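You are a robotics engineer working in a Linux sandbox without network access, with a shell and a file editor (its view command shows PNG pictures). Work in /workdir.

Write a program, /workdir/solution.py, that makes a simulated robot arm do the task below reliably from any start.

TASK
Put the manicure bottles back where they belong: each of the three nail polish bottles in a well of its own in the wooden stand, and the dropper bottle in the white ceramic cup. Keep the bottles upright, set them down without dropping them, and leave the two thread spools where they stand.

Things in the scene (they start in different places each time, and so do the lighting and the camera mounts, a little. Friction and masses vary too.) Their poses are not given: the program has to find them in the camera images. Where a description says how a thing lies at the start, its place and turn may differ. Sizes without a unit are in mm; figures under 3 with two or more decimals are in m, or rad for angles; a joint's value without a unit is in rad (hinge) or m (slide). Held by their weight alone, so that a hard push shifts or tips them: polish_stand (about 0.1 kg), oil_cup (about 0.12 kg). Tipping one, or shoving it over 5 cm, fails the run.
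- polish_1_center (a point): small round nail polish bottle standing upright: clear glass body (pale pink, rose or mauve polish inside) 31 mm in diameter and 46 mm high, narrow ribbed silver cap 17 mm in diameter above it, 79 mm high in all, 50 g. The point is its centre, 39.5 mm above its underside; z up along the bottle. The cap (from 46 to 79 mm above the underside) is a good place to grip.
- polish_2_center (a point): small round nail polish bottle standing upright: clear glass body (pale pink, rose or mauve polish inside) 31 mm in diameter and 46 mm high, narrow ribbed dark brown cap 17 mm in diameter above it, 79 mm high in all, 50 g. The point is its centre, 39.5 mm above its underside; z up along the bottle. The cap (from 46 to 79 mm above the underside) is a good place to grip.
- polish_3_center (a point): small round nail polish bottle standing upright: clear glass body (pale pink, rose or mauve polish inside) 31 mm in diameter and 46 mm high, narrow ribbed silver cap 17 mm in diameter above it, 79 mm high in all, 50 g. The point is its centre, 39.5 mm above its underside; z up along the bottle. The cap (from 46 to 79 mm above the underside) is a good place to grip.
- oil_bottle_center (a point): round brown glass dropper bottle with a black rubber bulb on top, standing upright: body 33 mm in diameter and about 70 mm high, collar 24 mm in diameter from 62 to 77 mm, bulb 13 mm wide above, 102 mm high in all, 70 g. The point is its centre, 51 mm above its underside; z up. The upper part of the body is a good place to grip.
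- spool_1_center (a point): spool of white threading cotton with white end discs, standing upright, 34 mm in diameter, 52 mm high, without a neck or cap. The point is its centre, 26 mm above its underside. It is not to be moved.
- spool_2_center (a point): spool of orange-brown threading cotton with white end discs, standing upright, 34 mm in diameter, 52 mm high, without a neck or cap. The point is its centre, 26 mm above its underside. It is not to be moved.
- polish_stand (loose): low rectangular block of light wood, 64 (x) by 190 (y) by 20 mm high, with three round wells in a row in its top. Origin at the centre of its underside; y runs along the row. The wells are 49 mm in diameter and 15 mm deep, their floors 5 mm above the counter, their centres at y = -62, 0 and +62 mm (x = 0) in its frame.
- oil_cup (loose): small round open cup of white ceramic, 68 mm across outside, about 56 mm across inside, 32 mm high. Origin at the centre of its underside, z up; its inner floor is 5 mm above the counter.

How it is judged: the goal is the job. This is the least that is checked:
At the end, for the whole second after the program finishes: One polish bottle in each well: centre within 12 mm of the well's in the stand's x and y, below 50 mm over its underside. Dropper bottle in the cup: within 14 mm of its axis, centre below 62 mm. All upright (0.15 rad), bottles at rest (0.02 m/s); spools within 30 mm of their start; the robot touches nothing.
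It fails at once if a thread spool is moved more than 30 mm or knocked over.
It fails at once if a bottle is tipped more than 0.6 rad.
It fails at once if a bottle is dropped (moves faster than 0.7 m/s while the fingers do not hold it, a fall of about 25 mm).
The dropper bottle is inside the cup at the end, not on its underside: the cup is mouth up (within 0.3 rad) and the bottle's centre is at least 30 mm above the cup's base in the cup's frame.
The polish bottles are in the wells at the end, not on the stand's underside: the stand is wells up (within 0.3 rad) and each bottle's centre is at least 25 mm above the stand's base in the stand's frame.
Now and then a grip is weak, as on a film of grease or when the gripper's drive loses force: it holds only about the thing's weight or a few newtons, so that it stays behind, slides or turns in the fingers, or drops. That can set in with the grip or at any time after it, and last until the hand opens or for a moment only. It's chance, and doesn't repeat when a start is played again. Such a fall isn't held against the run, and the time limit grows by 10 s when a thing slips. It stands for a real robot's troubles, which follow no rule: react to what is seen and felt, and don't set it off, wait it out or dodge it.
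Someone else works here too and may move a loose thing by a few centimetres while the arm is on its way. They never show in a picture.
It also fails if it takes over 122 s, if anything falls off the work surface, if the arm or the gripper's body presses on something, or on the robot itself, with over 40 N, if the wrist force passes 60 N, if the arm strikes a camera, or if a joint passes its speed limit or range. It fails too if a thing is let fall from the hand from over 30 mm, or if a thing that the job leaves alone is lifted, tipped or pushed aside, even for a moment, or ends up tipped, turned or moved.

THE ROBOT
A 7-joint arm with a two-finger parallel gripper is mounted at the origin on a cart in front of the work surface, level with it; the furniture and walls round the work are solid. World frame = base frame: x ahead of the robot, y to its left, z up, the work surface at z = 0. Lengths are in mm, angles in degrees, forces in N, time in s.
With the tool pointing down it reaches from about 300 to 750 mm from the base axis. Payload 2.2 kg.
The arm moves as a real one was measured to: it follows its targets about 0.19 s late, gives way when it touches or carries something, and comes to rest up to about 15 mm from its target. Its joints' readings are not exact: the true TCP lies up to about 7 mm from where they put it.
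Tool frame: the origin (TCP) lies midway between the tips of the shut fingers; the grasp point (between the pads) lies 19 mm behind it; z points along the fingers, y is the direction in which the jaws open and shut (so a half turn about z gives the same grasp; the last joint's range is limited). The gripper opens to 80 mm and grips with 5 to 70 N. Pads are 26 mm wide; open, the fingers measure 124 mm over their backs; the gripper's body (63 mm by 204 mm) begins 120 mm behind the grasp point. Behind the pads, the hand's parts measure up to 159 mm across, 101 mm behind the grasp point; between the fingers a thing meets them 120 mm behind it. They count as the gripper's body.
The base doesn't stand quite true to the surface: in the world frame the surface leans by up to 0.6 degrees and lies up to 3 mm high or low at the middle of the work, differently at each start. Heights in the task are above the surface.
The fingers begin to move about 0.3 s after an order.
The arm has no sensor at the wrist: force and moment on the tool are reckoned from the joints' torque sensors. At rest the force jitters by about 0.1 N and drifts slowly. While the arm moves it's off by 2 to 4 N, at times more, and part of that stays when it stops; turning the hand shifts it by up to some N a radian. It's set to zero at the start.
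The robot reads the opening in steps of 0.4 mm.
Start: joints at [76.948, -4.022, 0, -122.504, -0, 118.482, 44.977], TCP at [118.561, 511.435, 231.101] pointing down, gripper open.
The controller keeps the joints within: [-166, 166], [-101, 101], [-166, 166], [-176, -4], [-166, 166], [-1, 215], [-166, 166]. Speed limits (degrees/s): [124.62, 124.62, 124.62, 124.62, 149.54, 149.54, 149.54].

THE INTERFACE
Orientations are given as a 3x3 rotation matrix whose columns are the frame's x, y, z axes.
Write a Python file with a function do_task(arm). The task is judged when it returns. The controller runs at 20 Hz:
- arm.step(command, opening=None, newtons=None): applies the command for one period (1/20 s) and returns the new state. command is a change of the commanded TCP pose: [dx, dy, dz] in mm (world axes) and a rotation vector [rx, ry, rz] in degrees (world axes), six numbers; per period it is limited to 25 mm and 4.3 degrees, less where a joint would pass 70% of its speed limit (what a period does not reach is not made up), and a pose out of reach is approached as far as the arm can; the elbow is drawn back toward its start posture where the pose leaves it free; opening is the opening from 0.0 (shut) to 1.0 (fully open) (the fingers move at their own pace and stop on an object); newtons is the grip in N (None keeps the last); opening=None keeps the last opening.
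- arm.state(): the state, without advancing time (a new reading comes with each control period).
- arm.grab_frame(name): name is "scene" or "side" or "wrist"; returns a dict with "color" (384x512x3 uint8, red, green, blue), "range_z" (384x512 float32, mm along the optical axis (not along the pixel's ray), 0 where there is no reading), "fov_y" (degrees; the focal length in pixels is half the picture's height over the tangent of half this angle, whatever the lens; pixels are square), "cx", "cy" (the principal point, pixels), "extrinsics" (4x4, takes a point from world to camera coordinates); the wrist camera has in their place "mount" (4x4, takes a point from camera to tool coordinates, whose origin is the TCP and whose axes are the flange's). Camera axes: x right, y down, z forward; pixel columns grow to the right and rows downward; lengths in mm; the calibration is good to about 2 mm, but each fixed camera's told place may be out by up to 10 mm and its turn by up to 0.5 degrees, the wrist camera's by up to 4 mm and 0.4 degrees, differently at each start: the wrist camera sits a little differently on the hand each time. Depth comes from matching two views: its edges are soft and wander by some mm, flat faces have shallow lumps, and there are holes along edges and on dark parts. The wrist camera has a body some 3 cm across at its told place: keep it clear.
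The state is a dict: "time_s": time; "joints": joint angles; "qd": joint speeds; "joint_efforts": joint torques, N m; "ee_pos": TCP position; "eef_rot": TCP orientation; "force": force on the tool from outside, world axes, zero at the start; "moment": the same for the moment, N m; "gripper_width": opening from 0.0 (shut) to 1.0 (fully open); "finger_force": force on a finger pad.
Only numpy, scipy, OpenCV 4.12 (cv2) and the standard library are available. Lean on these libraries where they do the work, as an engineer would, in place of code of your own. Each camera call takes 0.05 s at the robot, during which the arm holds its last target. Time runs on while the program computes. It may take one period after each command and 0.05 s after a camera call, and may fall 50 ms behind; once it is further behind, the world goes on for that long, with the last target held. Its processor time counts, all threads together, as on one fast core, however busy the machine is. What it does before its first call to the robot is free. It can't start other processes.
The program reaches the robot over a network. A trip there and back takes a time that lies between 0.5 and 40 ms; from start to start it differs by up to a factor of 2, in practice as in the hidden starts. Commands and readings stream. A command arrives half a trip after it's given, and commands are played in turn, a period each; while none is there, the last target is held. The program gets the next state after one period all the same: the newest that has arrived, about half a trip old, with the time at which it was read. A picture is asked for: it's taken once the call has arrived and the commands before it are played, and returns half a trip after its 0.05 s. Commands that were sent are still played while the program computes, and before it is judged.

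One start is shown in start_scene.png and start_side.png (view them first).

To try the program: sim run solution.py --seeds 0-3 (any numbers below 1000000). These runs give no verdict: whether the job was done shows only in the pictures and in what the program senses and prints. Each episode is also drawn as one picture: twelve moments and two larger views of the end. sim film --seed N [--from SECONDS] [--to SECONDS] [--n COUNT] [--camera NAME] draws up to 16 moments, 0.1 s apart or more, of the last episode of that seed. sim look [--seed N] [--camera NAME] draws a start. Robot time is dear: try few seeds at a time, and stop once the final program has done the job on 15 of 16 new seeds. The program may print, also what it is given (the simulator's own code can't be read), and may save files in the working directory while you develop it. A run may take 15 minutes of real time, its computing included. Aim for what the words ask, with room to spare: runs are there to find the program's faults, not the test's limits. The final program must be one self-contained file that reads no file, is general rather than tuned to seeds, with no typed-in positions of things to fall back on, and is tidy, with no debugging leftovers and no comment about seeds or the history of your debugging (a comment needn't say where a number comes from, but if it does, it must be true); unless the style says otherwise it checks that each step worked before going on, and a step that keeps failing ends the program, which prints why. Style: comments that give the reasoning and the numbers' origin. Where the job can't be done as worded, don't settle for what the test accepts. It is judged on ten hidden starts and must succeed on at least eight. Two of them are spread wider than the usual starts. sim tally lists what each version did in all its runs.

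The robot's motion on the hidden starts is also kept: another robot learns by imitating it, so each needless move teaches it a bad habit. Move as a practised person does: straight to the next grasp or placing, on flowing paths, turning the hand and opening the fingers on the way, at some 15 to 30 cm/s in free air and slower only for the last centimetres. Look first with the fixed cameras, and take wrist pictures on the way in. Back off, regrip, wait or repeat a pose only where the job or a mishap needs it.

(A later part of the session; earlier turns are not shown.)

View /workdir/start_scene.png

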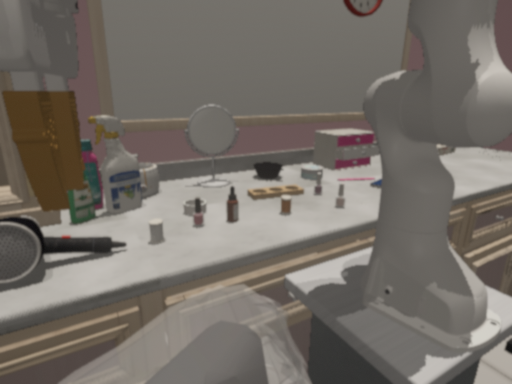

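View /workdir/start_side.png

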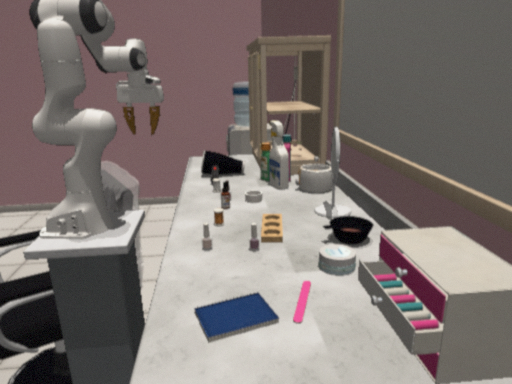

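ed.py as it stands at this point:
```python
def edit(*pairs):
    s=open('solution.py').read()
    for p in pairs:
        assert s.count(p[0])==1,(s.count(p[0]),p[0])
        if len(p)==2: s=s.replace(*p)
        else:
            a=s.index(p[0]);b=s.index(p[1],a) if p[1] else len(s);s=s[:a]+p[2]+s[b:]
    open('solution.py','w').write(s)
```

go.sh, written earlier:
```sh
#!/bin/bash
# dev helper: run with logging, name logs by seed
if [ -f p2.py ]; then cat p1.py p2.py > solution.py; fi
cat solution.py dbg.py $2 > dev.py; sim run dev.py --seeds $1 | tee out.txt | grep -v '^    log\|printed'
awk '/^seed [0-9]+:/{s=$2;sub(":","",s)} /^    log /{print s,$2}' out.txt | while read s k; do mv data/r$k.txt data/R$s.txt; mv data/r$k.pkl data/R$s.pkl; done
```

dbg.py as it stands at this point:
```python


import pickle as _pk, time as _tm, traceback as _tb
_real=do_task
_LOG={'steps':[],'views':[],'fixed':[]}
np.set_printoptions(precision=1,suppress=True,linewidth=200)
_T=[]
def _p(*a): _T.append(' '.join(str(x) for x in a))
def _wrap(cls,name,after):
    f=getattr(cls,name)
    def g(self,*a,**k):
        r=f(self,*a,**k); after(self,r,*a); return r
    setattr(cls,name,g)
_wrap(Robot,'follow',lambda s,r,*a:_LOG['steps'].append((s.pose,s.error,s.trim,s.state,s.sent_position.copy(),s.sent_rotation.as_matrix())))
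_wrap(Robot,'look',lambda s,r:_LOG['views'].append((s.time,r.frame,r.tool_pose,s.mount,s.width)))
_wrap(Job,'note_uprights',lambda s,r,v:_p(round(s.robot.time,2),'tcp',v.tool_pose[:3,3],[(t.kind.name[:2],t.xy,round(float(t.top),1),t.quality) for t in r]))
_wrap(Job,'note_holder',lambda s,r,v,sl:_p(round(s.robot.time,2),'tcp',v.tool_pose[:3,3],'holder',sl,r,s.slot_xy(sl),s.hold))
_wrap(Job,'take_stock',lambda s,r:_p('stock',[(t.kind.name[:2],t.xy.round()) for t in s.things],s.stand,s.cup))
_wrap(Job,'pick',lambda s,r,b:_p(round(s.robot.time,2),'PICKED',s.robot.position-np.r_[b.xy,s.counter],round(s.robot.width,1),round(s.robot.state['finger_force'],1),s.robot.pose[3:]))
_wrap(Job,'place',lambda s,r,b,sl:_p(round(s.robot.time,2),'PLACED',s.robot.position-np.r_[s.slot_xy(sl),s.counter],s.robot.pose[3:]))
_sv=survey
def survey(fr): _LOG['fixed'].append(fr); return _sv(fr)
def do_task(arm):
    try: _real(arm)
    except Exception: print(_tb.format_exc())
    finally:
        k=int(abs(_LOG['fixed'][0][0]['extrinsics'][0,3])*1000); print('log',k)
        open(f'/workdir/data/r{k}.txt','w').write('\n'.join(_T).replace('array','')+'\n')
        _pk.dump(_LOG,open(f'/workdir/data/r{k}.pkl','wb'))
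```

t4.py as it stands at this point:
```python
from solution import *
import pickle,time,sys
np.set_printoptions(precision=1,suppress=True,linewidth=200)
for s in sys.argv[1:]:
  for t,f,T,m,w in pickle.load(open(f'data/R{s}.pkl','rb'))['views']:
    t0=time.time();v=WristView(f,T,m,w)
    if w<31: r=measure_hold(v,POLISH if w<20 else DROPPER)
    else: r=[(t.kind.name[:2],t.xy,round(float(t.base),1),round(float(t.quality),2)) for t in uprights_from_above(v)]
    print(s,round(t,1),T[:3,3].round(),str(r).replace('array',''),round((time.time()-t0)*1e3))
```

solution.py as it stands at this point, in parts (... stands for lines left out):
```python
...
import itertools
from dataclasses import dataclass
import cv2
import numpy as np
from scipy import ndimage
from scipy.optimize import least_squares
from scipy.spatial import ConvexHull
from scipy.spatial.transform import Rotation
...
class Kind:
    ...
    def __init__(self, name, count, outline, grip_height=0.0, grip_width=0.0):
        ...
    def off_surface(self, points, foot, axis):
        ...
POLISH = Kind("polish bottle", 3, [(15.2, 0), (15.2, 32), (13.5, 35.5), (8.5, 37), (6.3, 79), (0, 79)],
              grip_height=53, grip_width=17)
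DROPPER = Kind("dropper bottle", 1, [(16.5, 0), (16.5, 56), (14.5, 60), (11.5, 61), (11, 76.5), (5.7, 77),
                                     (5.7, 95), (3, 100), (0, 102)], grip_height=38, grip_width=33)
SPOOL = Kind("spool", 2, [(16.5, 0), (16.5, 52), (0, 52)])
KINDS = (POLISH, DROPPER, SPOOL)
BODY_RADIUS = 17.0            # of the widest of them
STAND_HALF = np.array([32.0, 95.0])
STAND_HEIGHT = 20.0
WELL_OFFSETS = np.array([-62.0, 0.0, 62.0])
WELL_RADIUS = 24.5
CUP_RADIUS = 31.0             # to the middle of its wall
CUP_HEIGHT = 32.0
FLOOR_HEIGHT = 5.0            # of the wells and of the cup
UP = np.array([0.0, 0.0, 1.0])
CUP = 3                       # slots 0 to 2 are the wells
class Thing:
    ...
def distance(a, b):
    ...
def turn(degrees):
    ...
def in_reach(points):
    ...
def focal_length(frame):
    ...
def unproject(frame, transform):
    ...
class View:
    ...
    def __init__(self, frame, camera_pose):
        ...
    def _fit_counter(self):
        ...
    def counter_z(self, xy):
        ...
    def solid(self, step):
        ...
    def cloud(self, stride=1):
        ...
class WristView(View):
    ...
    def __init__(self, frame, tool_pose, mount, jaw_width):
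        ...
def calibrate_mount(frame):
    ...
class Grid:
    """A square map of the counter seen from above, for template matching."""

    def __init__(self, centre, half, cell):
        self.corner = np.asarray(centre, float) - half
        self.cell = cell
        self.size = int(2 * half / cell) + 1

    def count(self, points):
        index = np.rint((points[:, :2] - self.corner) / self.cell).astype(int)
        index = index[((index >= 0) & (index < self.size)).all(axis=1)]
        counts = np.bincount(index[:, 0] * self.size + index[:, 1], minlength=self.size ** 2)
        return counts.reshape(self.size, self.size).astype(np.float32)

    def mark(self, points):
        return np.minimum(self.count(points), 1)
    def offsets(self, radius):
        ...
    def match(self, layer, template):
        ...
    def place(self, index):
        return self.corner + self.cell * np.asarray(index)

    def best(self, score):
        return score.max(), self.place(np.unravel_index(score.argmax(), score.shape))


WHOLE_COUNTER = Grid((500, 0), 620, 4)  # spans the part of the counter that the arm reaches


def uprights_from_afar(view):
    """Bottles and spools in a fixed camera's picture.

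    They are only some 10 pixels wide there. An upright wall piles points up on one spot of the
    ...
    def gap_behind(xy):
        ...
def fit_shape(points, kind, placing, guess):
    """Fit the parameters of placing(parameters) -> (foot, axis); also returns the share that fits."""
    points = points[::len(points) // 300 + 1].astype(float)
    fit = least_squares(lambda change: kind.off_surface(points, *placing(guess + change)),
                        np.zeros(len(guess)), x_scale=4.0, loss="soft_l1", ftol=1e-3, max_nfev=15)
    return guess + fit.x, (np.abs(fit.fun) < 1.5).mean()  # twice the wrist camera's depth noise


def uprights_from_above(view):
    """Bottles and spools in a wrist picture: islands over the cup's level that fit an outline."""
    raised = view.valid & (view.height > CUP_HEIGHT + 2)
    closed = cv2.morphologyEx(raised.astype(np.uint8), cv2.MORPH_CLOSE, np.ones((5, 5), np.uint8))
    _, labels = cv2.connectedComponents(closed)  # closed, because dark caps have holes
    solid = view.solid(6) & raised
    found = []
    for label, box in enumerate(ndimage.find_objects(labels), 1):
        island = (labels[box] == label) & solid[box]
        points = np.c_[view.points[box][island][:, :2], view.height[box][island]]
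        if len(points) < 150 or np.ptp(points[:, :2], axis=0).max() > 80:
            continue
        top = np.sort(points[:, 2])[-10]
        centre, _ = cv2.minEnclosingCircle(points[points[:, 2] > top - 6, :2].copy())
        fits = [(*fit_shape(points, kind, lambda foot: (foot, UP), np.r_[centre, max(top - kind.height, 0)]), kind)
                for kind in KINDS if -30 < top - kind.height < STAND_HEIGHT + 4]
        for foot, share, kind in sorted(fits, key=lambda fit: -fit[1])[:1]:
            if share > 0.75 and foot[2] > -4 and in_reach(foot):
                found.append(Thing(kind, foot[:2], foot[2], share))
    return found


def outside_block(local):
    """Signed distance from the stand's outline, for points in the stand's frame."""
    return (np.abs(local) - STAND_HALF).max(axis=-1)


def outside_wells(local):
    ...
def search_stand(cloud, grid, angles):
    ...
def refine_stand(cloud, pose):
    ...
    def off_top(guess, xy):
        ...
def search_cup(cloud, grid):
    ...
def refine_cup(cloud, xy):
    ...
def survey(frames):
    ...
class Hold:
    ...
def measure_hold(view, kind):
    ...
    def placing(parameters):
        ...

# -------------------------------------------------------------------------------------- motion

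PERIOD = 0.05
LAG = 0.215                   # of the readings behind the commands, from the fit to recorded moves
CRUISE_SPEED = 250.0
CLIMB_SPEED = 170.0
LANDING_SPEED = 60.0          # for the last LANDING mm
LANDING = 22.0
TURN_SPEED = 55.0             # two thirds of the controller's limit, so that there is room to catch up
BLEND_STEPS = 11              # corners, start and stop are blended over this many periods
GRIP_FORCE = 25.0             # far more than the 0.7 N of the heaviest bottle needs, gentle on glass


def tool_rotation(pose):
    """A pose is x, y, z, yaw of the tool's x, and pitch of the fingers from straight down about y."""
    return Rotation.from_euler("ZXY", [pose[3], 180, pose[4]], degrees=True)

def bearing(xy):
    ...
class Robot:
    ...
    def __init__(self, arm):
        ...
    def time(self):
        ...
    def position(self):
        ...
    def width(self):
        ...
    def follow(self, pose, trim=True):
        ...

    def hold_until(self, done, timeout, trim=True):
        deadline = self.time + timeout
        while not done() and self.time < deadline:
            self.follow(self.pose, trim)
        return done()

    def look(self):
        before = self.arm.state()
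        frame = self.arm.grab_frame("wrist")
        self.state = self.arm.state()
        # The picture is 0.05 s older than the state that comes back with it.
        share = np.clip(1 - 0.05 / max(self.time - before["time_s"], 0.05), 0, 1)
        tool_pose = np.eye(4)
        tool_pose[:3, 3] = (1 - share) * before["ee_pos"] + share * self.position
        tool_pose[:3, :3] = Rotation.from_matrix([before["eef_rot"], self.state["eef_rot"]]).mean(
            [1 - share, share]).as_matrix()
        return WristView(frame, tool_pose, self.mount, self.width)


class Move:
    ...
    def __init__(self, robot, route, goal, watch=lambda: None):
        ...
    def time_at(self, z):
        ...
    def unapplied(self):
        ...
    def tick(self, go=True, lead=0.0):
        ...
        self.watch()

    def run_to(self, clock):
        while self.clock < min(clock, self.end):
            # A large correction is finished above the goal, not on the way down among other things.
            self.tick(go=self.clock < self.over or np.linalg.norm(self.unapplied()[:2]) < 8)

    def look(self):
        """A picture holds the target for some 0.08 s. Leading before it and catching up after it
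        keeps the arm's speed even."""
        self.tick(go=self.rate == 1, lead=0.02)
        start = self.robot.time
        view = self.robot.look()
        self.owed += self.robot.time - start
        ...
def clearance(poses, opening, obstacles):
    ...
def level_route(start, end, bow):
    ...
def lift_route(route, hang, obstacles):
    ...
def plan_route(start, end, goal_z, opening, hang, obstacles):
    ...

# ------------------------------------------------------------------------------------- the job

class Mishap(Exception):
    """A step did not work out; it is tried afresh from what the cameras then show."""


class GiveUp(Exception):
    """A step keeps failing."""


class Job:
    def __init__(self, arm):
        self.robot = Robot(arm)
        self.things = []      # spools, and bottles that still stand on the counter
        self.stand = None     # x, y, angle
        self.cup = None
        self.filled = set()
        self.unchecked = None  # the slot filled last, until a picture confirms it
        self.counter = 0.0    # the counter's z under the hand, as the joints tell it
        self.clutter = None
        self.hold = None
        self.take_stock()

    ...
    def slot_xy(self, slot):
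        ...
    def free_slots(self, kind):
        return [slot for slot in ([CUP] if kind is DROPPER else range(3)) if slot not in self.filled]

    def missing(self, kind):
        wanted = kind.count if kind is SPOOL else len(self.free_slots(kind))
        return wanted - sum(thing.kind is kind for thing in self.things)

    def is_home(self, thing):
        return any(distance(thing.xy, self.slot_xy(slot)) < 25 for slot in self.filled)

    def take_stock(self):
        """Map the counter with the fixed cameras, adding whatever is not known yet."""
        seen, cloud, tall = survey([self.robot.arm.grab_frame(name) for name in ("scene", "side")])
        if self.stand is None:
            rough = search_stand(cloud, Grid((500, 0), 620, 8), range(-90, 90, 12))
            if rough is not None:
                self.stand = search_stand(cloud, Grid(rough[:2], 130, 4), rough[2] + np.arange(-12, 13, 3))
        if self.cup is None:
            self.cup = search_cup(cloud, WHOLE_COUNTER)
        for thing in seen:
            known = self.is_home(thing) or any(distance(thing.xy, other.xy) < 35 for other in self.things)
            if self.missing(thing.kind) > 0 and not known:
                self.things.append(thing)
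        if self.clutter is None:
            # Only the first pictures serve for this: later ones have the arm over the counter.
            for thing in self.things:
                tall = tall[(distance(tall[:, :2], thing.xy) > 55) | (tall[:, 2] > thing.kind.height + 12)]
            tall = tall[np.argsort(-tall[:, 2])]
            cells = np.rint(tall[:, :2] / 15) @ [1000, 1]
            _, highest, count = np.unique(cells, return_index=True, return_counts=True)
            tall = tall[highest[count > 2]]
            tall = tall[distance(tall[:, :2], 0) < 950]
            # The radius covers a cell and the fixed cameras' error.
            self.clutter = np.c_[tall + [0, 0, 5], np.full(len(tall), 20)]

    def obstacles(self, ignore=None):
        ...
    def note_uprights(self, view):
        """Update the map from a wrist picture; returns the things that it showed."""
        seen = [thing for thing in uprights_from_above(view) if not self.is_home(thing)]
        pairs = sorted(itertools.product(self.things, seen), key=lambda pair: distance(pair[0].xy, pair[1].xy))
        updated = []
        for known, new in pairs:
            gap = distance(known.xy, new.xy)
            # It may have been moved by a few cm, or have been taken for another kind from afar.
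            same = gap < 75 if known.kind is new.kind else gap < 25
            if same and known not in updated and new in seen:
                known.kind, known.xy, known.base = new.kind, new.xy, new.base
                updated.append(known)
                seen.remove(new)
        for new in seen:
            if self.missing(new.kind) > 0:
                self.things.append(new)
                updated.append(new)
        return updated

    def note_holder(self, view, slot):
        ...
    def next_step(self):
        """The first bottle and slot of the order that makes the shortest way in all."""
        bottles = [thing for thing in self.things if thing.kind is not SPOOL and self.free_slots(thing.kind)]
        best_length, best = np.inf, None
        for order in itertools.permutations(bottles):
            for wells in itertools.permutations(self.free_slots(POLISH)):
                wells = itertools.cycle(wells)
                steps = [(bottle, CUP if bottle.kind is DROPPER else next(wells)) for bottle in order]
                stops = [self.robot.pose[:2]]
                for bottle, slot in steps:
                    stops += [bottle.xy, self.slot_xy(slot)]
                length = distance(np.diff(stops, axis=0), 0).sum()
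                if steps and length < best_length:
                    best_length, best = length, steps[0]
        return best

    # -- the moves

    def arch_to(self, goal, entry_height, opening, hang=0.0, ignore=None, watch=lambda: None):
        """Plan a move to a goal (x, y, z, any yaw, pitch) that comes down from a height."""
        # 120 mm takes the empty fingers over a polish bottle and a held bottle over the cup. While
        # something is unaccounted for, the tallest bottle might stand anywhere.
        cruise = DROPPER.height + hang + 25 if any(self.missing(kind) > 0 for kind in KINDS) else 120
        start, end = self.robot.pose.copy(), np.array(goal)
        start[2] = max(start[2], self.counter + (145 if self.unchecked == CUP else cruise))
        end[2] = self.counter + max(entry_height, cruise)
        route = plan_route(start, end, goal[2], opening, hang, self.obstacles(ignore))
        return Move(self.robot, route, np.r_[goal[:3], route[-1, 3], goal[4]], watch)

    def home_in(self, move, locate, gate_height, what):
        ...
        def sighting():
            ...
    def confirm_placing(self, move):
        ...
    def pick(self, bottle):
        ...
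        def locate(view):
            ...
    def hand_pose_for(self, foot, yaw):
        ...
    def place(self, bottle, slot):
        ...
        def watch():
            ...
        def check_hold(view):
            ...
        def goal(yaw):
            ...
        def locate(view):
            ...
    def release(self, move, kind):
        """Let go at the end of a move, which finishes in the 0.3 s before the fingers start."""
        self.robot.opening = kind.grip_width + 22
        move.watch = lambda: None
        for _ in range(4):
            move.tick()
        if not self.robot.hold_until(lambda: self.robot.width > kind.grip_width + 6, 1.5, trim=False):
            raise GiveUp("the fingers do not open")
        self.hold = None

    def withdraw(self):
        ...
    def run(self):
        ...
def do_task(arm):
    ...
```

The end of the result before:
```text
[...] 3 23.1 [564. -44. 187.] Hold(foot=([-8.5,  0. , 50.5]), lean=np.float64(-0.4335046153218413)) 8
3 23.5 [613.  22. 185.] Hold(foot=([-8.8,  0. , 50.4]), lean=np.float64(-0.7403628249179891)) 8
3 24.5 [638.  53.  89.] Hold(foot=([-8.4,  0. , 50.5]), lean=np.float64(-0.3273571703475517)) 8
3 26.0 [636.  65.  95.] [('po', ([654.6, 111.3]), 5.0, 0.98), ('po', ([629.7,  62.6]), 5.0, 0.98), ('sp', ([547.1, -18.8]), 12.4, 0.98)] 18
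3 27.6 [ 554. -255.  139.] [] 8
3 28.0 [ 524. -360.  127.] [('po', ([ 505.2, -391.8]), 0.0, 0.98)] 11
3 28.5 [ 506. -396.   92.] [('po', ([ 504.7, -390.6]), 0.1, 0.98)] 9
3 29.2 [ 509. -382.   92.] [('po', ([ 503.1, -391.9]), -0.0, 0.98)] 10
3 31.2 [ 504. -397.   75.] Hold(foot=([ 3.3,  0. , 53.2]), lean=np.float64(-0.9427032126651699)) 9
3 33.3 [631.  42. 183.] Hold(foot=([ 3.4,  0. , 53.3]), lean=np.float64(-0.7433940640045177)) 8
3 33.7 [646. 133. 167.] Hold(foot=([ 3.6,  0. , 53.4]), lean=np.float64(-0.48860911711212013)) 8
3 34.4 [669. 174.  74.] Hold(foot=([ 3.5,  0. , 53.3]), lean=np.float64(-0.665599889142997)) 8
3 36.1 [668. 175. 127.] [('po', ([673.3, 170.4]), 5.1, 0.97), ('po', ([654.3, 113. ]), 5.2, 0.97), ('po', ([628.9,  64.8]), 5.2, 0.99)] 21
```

```bash
cd /workdir; python3 - <<'E'
from ed import edit
edit(
("def uprights_from_above","def outside_block",'''def islands(view, lowest):
    """The wrist picture's points (x, y, height) over a height, grouped by touching on the map."""
    keep = view.solid(6) & (view.height > lowest) & in_reach(view.points)
    points = np.c_[view.points[keep][:, :2], view.height[keep]]
    grid = WHOLE_COUNTER
    labels, _ = ndimage.label(grid.count(points) > 3, np.ones((3, 3)))
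    labels = labels[tuple(grid.index(points).T)]
    return [points[labels == label] for label in np.flatnonzero(np.bincount(labels) > 150) if label]


def uprights_from_above(view):
    """Bottles and spools in a wrist picture: islands over the cup's level that fit an outline."""
    found = []
    for points in islands(view, CUP_HEIGHT + 2):
        if np.ptp(points[:, :2], axis=0).max() > 60:
            continue
        top = np.sort(points[:, 2])[-10]
        centre, _ = cv2.minEnclosingCircle(points[points[:, 2] > top - 6, :2].copy())
        # The top itself may be missing: hidden by a finger, or too dark to give depth.
        fits = [(*fit_shape(points, kind, lambda foot: (foot, UP), np.r_[centre, max(top - kind.height, 0)]), kind)
                for kind in KINDS if -30 < top - kind.height < (4 if kind is SPOOL else STAND_HEIGHT + 4)]
        for foot, share, kind in sorted(fits, key=lambda fit: -fit[1])[:1]:
            if share > 0.86 and foot[2] > -4:  # true things were measured to fit with 0.93 or more
                found.append(Thing(kind, foot[:2], foot[2], share))
    return found


'''),
("    def count(self, points):\n        index = np.rint((points[:, :2] - self.corner) / self.cell).astype(int)\n",
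 "    def index(self, points):\n        return np.rint((points[:, :2] - self.corner) / self.cell).astype(int)\n\n    def count(self, points):\n        index = self.index(points)\n"),
("Grid((500, 0), 620, 4)","Grid((500, 0), 780, 4)"),
("Grid((500, 0), 620, 8)","Grid((500, 0), 780, 8)"),
("LANDING_SPEED = 60.0 ","LANDING_SPEED = 75.0 "),("LANDING = 22.0","LANDING = 38.0"),
("        self.hold = None\n        self.take_stock()","        self.bottle = None    # the one being fetched or carried\n        self.slot = None      # where it is to go\n        self.hold = None      # None while the hand is empty\n        self.take_stock()"),
("        return [slot for slot in ([CUP] if kind is DROPPER else range(3)) if slot not in self.filled]",
 "        slots = {POLISH: range(3), DROPPER: [CUP], SPOOL: []}[kind]\n        return [slot for slot in slots if slot not in self.filled]\n\n    def holder_known(self, kind):\n        return {POLISH: self.stand, DROPPER: self.cup, SPOOL: None}[kind] is not None"),
("        seen = [thing for thing in uprights_from_above(view) if not self.is_home(thing)]\n",
'''        seen = [thing for thing in uprights_from_above(view) if not self.is_home(thing)]
        # One on a 5 mm floor is in a holder. If none is lost, it was moved along with its holder.
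        seen = [thing for thing in seen if abs(thing.base - FLOOR_HEIGHT) > 2 or self.missing(thing.kind) > 0
                or any(known.base > 3 for known in self.things)]
'''),
("                self.things.append(new)\n                updated.append(new)\n",
'''                homes = [slot for slot in self.free_slots(new.kind)
                         if self.holder_known(new.kind) and self.stands_in(new, slot)]
                self.filled.update(homes)
                if not homes:
                    self.things.append(new)
'''),
("    def take_stock(self):",'''    def stands_in(self, thing, slot):
        """The wall keeps a standing bottle within 12 mm; on the rim it would be 15 mm or more too high."""
        return distance(thing.xy, self.slot_xy(slot)) < 12 and abs(thing.base - FLOOR_HEIGHT) < 4

    def take_stock(self):'''),
("if thing.kind is not SPOOL and self.free_slots(thing.kind)]","if self.holder_known(thing.kind) and self.free_slots(thing.kind)]"),
("    def arch_to(",None,'''    def arch_to(self, goal, entry_height, opening, watch=lambda: None):
        """Plan a move to a goal (x, y, z, any yaw, pitch) that comes down from a height."""
        hang = self.hold.foot[2] if self.hold else 0.0
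        start, end = self.robot.pose.copy(), np.array(goal)
        # The usual level takes empty fingers over a polish bottle, and a held bottle 35 mm over the
        # cup. While something is unaccounted for, the tallest bottle might stand anywhere.
        cruise = max(120, hang + CUP_HEIGHT + 35)
        if any(self.missing(kind) > 0 for kind in KINDS):
            cruise = DROPPER.height + hang + 28
        start[2] = max(start[2], self.counter + cruise)
        end[2] = self.counter + max(entry_height, cruise)
        if not self.hold:  # the fingers first rise clear of the bottle that they are round
            between = self.obstacles()
            start[2] = between[distance(between[:, :2], start[:2]) < 20, 2].max(initial=start[2] - 38) + 38
        route = plan_route(start, end, goal[2], opening, hang, self.obstacles(ignore=self.bottle))
        return Move(self.robot, route, np.r_[goal[:3], route[-1, 3], goal[4]], watch)

    def home_in(self, move, locate, gate_height, slack, what):
        """Finish a move, correcting its goal from pictures by locate(view).

        The hand passes the gate's height only when it is lined up, to within the slack, on a fresh
        sighting. As a rule it is by then, and does not stop.
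        """
        planned = move.goal[:2].copy()

        def sighted():
            seen = locate(move.look())
            if (distance(planned, move.goal[:2]) > 20
                    and clearance([move.goal], self.robot.width, self.obstacles(ignore=self.bottle)) < 0):
                raise Mishap(f"the {what} now needs another turn of the hand")
            return seen

        if move.over - 0.45 > move.risen:
            move.run_to(move.over - 0.45)
            sighted()
        gate = move.time_at(self.counter + gate_height)
        if gate - move.over > 0.3:
            move.run_to(move.over - 0.05)
            sighted()
        move.run_to(gate - 2 * PERIOD)
        if not sighted():
            move.pause(0.3)  # the lagging arm arrives, and the fingers no longer hide the target
            if not sighted():
                raise Lost(f"the {what} is not where it was")
        deadline = self.robot.time + 2
        while distance(move.unapplied()[:2], 0) > 4 or distance(self.robot.error[:2], 0) > slack:
            if self.robot.time > deadline:
                raise Mishap(f"could not line up over the {what}")
            move.pause(0.15)
        move.run_to(move.end - 0.1)

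    def confirm_placing(self, move):
        """On the way up from a placing, see that the bottle stands in its slot."""
        move.run_to(move.risen - 0.05)
        if self.unchecked is None:
            return
        slot, self.unchecked = self.unchecked, None
        view = move.look()
        self.note_holder(view, slot)
        if not any(self.stands_in(thing, slot) for thing in uprights_from_above(view)):
            self.filled.remove(slot)
            self.bottle = None
            raise Mishap("the bottle just placed is not seen standing in its place")

    def pick(self):
        robot, bottle, kind = self.robot, self.bottle, self.bottle.kind
        opening = kind.grip_width + 30  # 15 mm on either side, and still narrow among neighbours

        def grip_point():
            return np.r_[bottle.xy, self.counter + bottle.base + kind.grip_height]

        def locate(view):
            self.counter = view.counter_z(bottle.xy)
            seen = bottle in self.note_uprights(view)
            if bottle.kind is not kind:
                raise Mishap(f"what looked like a {kind.name} is a {bottle.kind.name}")
            move.goal[:3] = grip_point()
            return seen

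        if distance(robot.pose[:2], bottle.xy) < 12 and robot.width > opening - 10:  # a second try
            move = Move(robot, [np.r_[bottle.xy, robot.pose[2:4], 0]], np.r_[grip_point(), robot.pose[3], 0])
        else:
            move = self.arch_to(np.r_[grip_point(), 0, 0], bottle.base + kind.height + 55, opening)
        self.confirm_placing(move)
        robot.opening = opening
        self.home_in(move, locate, bottle.base + kind.height + 5, 11, kind.name)
        # The fingers start 0.3 s after the order, which gives the arm time for its last few mm.
        move.finish(lambda: distance(robot.position[:2], move.goal[:2]) < 4
                    and robot.position[2] < move.goal[2] + 10)
        robot.opening = 0.0
        move.run_for(0.45)
        robot.hold_until(lambda: robot.state["finger_force"] > 0.5 * GRIP_FORCE, 0.5, trim=False)
        # The pads were measured to close to 3 to 4 mm less than the widths given.
        if not -6.5 < robot.width - kind.grip_width < 3:
            raise Mishap(f"the fingers closed to {robot.width:.0f} mm, not on the {kind.name}")
        self.hold = Hold(np.array([0, 0, kind.grip_height + robot.position[2] - move.goal[2]]))

    def standing_pose(self, xy, height, yaw):
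        """The pose that stands the held bottle upright. It aims 1 mm low, which the arm gives way by."""
        pose = np.r_[xy, self.counter + height - 1, yaw, -self.hold.lean]
        pose[:3] -= tool_rotation(pose).apply(self.hold.foot)
        return pose

    def place(self):
        robot, slot, kind = self.robot, self.slot, self.bottle.kind
        holder, rim = ("cup", CUP_HEIGHT) if slot == CUP else ("stand", STAND_HEIGHT)
        gripped, forces = robot.width, []

        def watch():
            if abs(robot.width - gripped) > 3:
                raise Mishap(f"the {kind.name} slipped")
            forces.append(robot.state["force"][2])
            pressed = forces[-1] - min(forces[-8:]) > 8  # twice the reading's error on the move
            if pressed and move.clock > move.over and robot.position[2] > move.goal[2] + 6:
                raise Mishap(f"the {kind.name} met something above the {holder}'s floor")

        def check_hold(view):
            hold = measure_hold(view, kind)
            if hold is None:
                raise Mishap(f"the {kind.name} is not seen in the hand")
            slid, self.hold = distance(hold.foot, self.hold.foot), hold
            if slid > 8:
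                raise Mishap(f"the {kind.name} shifted by {slid:.0f} mm in the fingers")

        def locate(view):
            check_hold(view)
            seen = self.note_holder(view, slot)
            self.counter = view.counter_z(self.slot_xy(slot))
            move.goal = self.standing_pose(self.slot_xy(slot), FLOOR_HEIGHT, move.goal[3])
            return seen

        hang = self.hold.foot[2]
        move = self.arch_to(self.standing_pose(self.slot_xy(slot), FLOOR_HEIGHT, robot.pose[3]),
                            rim + hang + 55, kind.grip_width + RELEASE_GAP, watch)
        move.run_to(min(move.risen, 0.45))
        check_hold(move.look())
        # The slack stays under the 9 mm that a bottle has on either side in its well.
        self.home_in(move, locate, rim + hang + 8, 7, holder)
        if not move.finish(lambda: robot.position[2] < move.goal[2] + 4.5):
            raise Mishap(f"the {kind.name} did not get down to the {holder}'s floor")
        self.release(move)
        self.things.remove(self.bottle)
        self.filled.add(slot)
        self.unchecked, self.bottle = slot, None

    def release(self, move):
        """Let go at the end of a move, whose last mm pass in the 0.3 s before the fingers start."""
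        robot, width = self.robot, self.bottle.kind.grip_width
        robot.opening = width + RELEASE_GAP
        move.watch = lambda: None
        move.run_for(0.2)
        if not robot.hold_until(lambda: robot.width > width + 6, 1.5, trim=False):
            raise GiveUp("the fingers do not open")
        self.hold = None

    def withdraw(self):
        """Leave the last bottle straight upward."""
        end = np.r_[self.robot.pose[:2], self.counter + 145, self.robot.pose[3:]]
        move = Move(self.robot, [end], end)
        self.confirm_placing(move)
        move.run_to(move.end)

    # -- mishaps

    def look_over(self, xy):
        """Update the map from 200 mm over a spot, standing back so that the fingers do not hide it."""
        robot = self.robot
        goal = np.r_[xy - turn(robot.pose[3]) @ [30, 0], self.counter + 200, 0, 0]
        goal[:2] *= np.clip(distance(goal[:2], 0), 330, 700) / distance(goal[:2], 0)
        move = self.arch_to(goal, 200, robot.opening)
        move.run_to(move.end)
        move.run_for(LAG)
        view = robot.look()
        if self.stand is None:
            self.stand = search_stand(view.cloud(2), Grid(xy, 300, 6), range(-90, 90, 10))
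        if self.cup is None:
            self.cup = search_cup(view.cloud(2), Grid(xy, 300, 4))
        holders = [kind for kind, slot in ((POLISH, 0), (DROPPER, CUP))
                   if self.holder_known(kind) and self.note_holder(view, slot)]
        return view, holders, self.note_uprights(view)

    def search(self):
        """Look for what is missing: with the fixed cameras, then along an arc through the reach."""
        def found():
            return self.holder_known(self.bottle.kind) if self.hold else self.next_step() is not None

        self.take_stock()
        for angle in np.linspace(40, -40, 4) * np.copysign(1, self.robot.pose[1]):
            if not found():
                self.look_over(turn(angle) @ [540, 0])
        if not found():
            raise GiveUp("a bottle or its holder cannot be found")

    def recover(self, mishap):
        """Find out how things stand after a mishap, and leave the map fit for the next step."""
        robot, bottle = self.robot, self.bottle
        spot = robot.position[:2].copy()
        robot.hold_until(lambda: False, 0.3, trim=False)  # the arm comes to rest
        if self.hold:
            self.hold = measure_hold(robot.look(), bottle.kind) if robot.width > 6 else None
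        if self.hold and isinstance(mishap, Lost):
            if bottle.kind not in self.look_over(self.slot_xy(self.slot))[1]:
                self.stand, self.cup = (self.stand, None) if self.slot == CUP else (None, self.cup)
                self.search()
        elif self.hold and distance(spot, bottle.xy) < 25:
            # A poor grip right at the start: its own spot is free, so set it down and grip afresh.
            goal = self.standing_pose(bottle.xy, bottle.base, robot.pose[3])
            move = Move(robot, [np.r_[goal[:2], max(goal[2], robot.pose[2]), goal[3:]]], goal)
            move.run_to(move.end)
            move.finish(lambda: robot.position[2] < goal[2] + 4.5)
            self.release(move)
            robot.hold_until(lambda: robot.width > robot.opening - 1.5, 0.5)
        elif not self.hold:
            if robot.opening == 0:
                robot.opening = bottle.kind.grip_width + 30
                robot.hold_until(lambda: robot.width > robot.opening - 3, 1.5, trim=False)
            if bottle not in self.note_uprights(robot.look()):
                if bottle in self.things:
                    self.things.remove(bottle)
                self.look_over(spot)
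            self.bottle = None

    def run(self):
        mishaps = [0] * 5  # by the number of bottles that are home
        while len(self.filled) < 4 or self.unchecked is not None:
            try:
                if self.hold:
                    self.place()
                elif len(self.filled) == 4:
                    self.withdraw()
                elif step := self.next_step():
                    self.bottle, self.slot = step
                    self.pick()
                else:
                    self.search()
            except Mishap as mishap:
                print(f"{self.robot.time:.1f} s: {mishap}")
                mishaps[len(self.filled)] += 1
                if max(mishaps) > 5:
                    raise GiveUp(f"the same step failed six times, last because {mishap}") from mishap
                self.recover(mishap)


def do_task(arm):
    try:
        Job(arm).run()
        print("All four bottles were seen standing in their places.")
    except GiveUp as reason:
        print(f"Stopped: {reason}.")
'''),
("class GiveUp(",'class Lost(Mishap):\n    """The target of a move is not to be seen where it was."""\n\n\nclass GiveUp('),
("GRIP_FORCE = 25.0 ","RELEASE_GAP = 22.0            # 11 mm a side frees a bottle and keeps clear of the next well's\nGRIP_FORCE = 25.0 "),
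('''    def look(self):
        """A picture holds''','''    def run_for(self, seconds):
        for _ in range(round(seconds / PERIOD)):
            self.tick()

    def pause(self, seconds):
        for _ in range(round(seconds / PERIOD)):
            self.tick(go=False)

    def finish(self, arrived):
        """Go on until the lagging arm has arrived; says whether it did within 1.2 s."""
        deadline = self.robot.time + 1.2
        while not arrived() and self.robot.time < deadline:
            self.tick()
        return arrived()

    def look(self):
        """A picture holds'''),
)
s=open('dbg.py').read()
s=s.replace("round(float(t.top),1),t.quality","round(float(t.base),1)").replace("lambda s,r,b:_p","lambda s,r:_p").replace("np.r_[b.xy","np.r_[s.bottle.xy").replace("lambda s,r,b,sl:_p(round(s.robot.time,2),'PLACED',s.robot.position-np.r_[s.slot_xy(sl)","lambda s,r:_p(round(s.robot.time,2),'PLACED',s.robot.position-np.r_[s.slot_xy(s.slot)")
s=s.replace("_sv=survey","""_wrap(Job,'stands_in',lambda s,r,t,sl:r and _p('OFF',sl,round(float(distance(t.xy,s.slot_xy(sl))),1)))
_wrap(Move,'pause',lambda s,r,t:_p(round(s.robot.time,2),'PAUSE',t,s.robot.error[:2]))
_wrap(Job,'arch_to',lambda s,r,g,e,o,*a:_p(round(s.robot.time,2),'ARCH',r.goal,'top',round(r.path[:,2].max()),'clear',round(clearance(r.path[::4],o,s.obstacles(s.bottle))),round(clearance([r.goal],o,s.obstacles(s.bottle)))) if 0 else None)
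_sv=survey""")
open('dbg.py','w').write(s)
E
python3 t4.py 0 | grep -v Hold | cut -c1-190; ./go.sh 1-6; grep 'PAUSE' data/R[1-6].txt;grep -h 'OFF' data/R[1-6].txt | xargs
```

```text
0 2.0 [404. 422. 180.] [('dr', ([547.1, 391.7]), 0.2, 0.98)] 17
0 2.4 [493. 403. 169.] [('po', ([448. , 275.1]), -0.0, 0.97), ('dr', ([546.4, 390.6]), 0.2, 0.97)] 19
0 2.8 [541. 388. 127.] [('po', ([447.8, 275.8]), 0.3, 0.98), ('dr', ([546.5, 391.1]), -0.0, 0.98)] 20
0 8.4 [621. 244. 122.] [('po', ([447.3, 274.1]), 0.3, 0.98), ('dr', ([624.5, 240.1]), 5.0, 0.99)] 16
0 8.7 [593. 251. 143.] [('po', ([446.7, 274.7]), 0.2, 0.96), ('dr', ([623.9, 240.2]), 4.9, 0.99)] 25
0 9.1 [502. 272. 142.] [('dr', ([624.5, 240.4]), 5.0, 0.97)] 14
0 9.4 [449. 272. 117.] [('po', ([447.4, 275.3]), 0.0, 0.98)] 14
0 9.9 [445. 273.  89.] [('po', ([446.4, 276. ]), -0.0, 0.99)] 16
0 15.7 [ 501. -160.   91.] [('po', ([ 498.3, -163.5]), 5.0, 0.98), ('po', ([556.5, -58.6]), 0.0, 0.97)] 15
0 15.8 [ 505. -151.  112.] [('sp', ([490.3,  36.2]), -0.1, 0.94), ('po', ([ 498. , -164.5]), 5.0, 0.98), ('po', ([556. , -59.5]), 0.0, 0.95)] 22
0 16.2 [ 524. -106.  131.] [('sp', ([ 410.3, -134.1]), -0.2, 0.98), ('sp', ([492.1,  36.6]), -0.0, 0.95), ('po', ([ 499.5, -163.6]), 5.0, 0.98), ('po', ([557.6, -58.6]), 0.0, 0.95)] 25
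0 17.1 [559. -59.  93.] [('sp', ([490.9,  36.1]), -0.2, 0.99), ('po', ([ 499.1, -164. ]), 5.4, 0.98), ('po', ([557. , -58.5]), -0.0, 0.97)] 22
0 22.5 [ 509. -228.   92.] [('po', ([ 504.9, -227.8]), 5.0, 1.0)] 11
0 22.9 [ 501. -263.  128.] [('po', ([ 487.7, -416.2]), 0.3, 0.98)] 17
0 23.3 [ 488. -367.  136.] [('po', ([ 486.8, -415.8]), -0.0, 0.96)] 19
0 23.7 [ 483. -412.   99.] [('po', ([ 486.8, -416.1]), 0.0, 0.99), ('po', ([ 503.5, -228.9]), 5.4, 0.99)] 16
0 28.7 [ 518. -288.  130.] [('po', ([ 514.3, -287.1]), 4.9, 0.97)] 13
seed 1: ran (29.22 s, 0.19 s of it while the program computed)
  peaks (forces smoothed over 0.04 s; joint_speed as a share of its limit): {'wrist_N': 6.06, 'joint_speed': 0.49}
    All four bottles were seen standing in their places.
seed 2: ran (28.32 s, 0.23 s of it while the program computed)
  peaks (forces smoothed over 0.04 s; joint_speed as a share of its limit): {'wrist_N': 6.37, 'joint_speed': 0.3}; upsets: ['polish_1 was moved 19 mm at 11.8 s']
    All four bottles were seen standing in their places.
seed 3: ran (33.16 s, 0.07 s of it while the program computed)
  peaks (forces smoothed over 0.04 s; joint_speed as a share of its limit): {'wrist_N': 4.13, 'joint_speed': 0.44}; upsets: ['polish_1 was moved 25 mm at 16.0 s']
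    All four bottles were seen standing in their places.
seed 4: ran (30.9 s, 0.09 s of it while the program computed)
  peaks (forces smoothed over 0.04 s; joint_speed as a share of its limit): {'wrist_N': 6.51, 'joint_speed': 0.53}
    All four bottles were seen standing in their places.
seed 5: ran (35.18 s, 0.19 s of it while the program computed)
  peaks (forces smoothed over 0.04 s; joint_speed as a share of its limit): {'wrist_N': 7.44, 'joint_speed': 0.49}
    All four bottles were seen standing in their places.
seed 6: ran (29.28 s, 0.19 s of it while the program computed)
  peaks (forces smoothed over 0.04 s; joint_speed as a share of its limit): {'wrist_N': 4.29, 'joint_speed': 0.48}
    All four bottles were seen standing in their places.
seed 1 drawn, picture: /workdir/pics/film_23_1.png
seed 2 drawn, picture: /workdir/pics/film_23_2.png
seed 3 drawn, picture: /workdir/pics/film_23_3.png
seed 4 drawn, picture: /workdir/pics/film_23_4.png
seed 5 drawn, picture: /workdir/pics/film_23_5.png
seed 6 drawn, picture: /workdir/pics/film_23_6.png
6 run
data/R1.txt:6.54 PAUSE 0.15 [ 5.3 -2.8]
data/R2.txt:6.03 PAUSE 0.15 [ 6.4 -0.3]
data/R2.txt:8.82 PAUSE 0.15 [4.7 1.6]
data/R2.txt:21.23 PAUSE 0.15 [ 5.7 -2.1]
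data/R2.txt:24.68 PAUSE 0.15 [3.3 1.1]
data/R3.txt:9.97 PAUSE 0.15 [7.5 0.8]
data/R4.txt:7.18 PAUSE 0.15 [ 2.5 -3.9]
data/R4.txt:17.31 PAUSE 0.15 [ 3.2 -3. ]
data/R5.txt:13.18 PAUSE 0.15 [8.5 2.5]
data/R6.txt:12.72 PAUSE 0.15 [ 3.6 -1.3]
OFF 2 1.8 OFF 3 0.2 OFF 1 1.9 OFF 0 1.8 OFF 2 1.9 OFF 1 2.2 OFF 0 0.4 OFF 3 0.9 OFF 1 1.7 OFF 3 1.4 OFF 0 1.1 OFF 2 2.3 OFF 2 0.3 OFF 1 1.1 OFF 3 1.1 OFF 0 1.3 OFF 1 3.4 OFF 3 1.8 OFF 0 1.7 OFF 2 1.7 OFF 2 1.5 OFF 0 0.4 OFF 1 0.4 OFF 3 1.6
```

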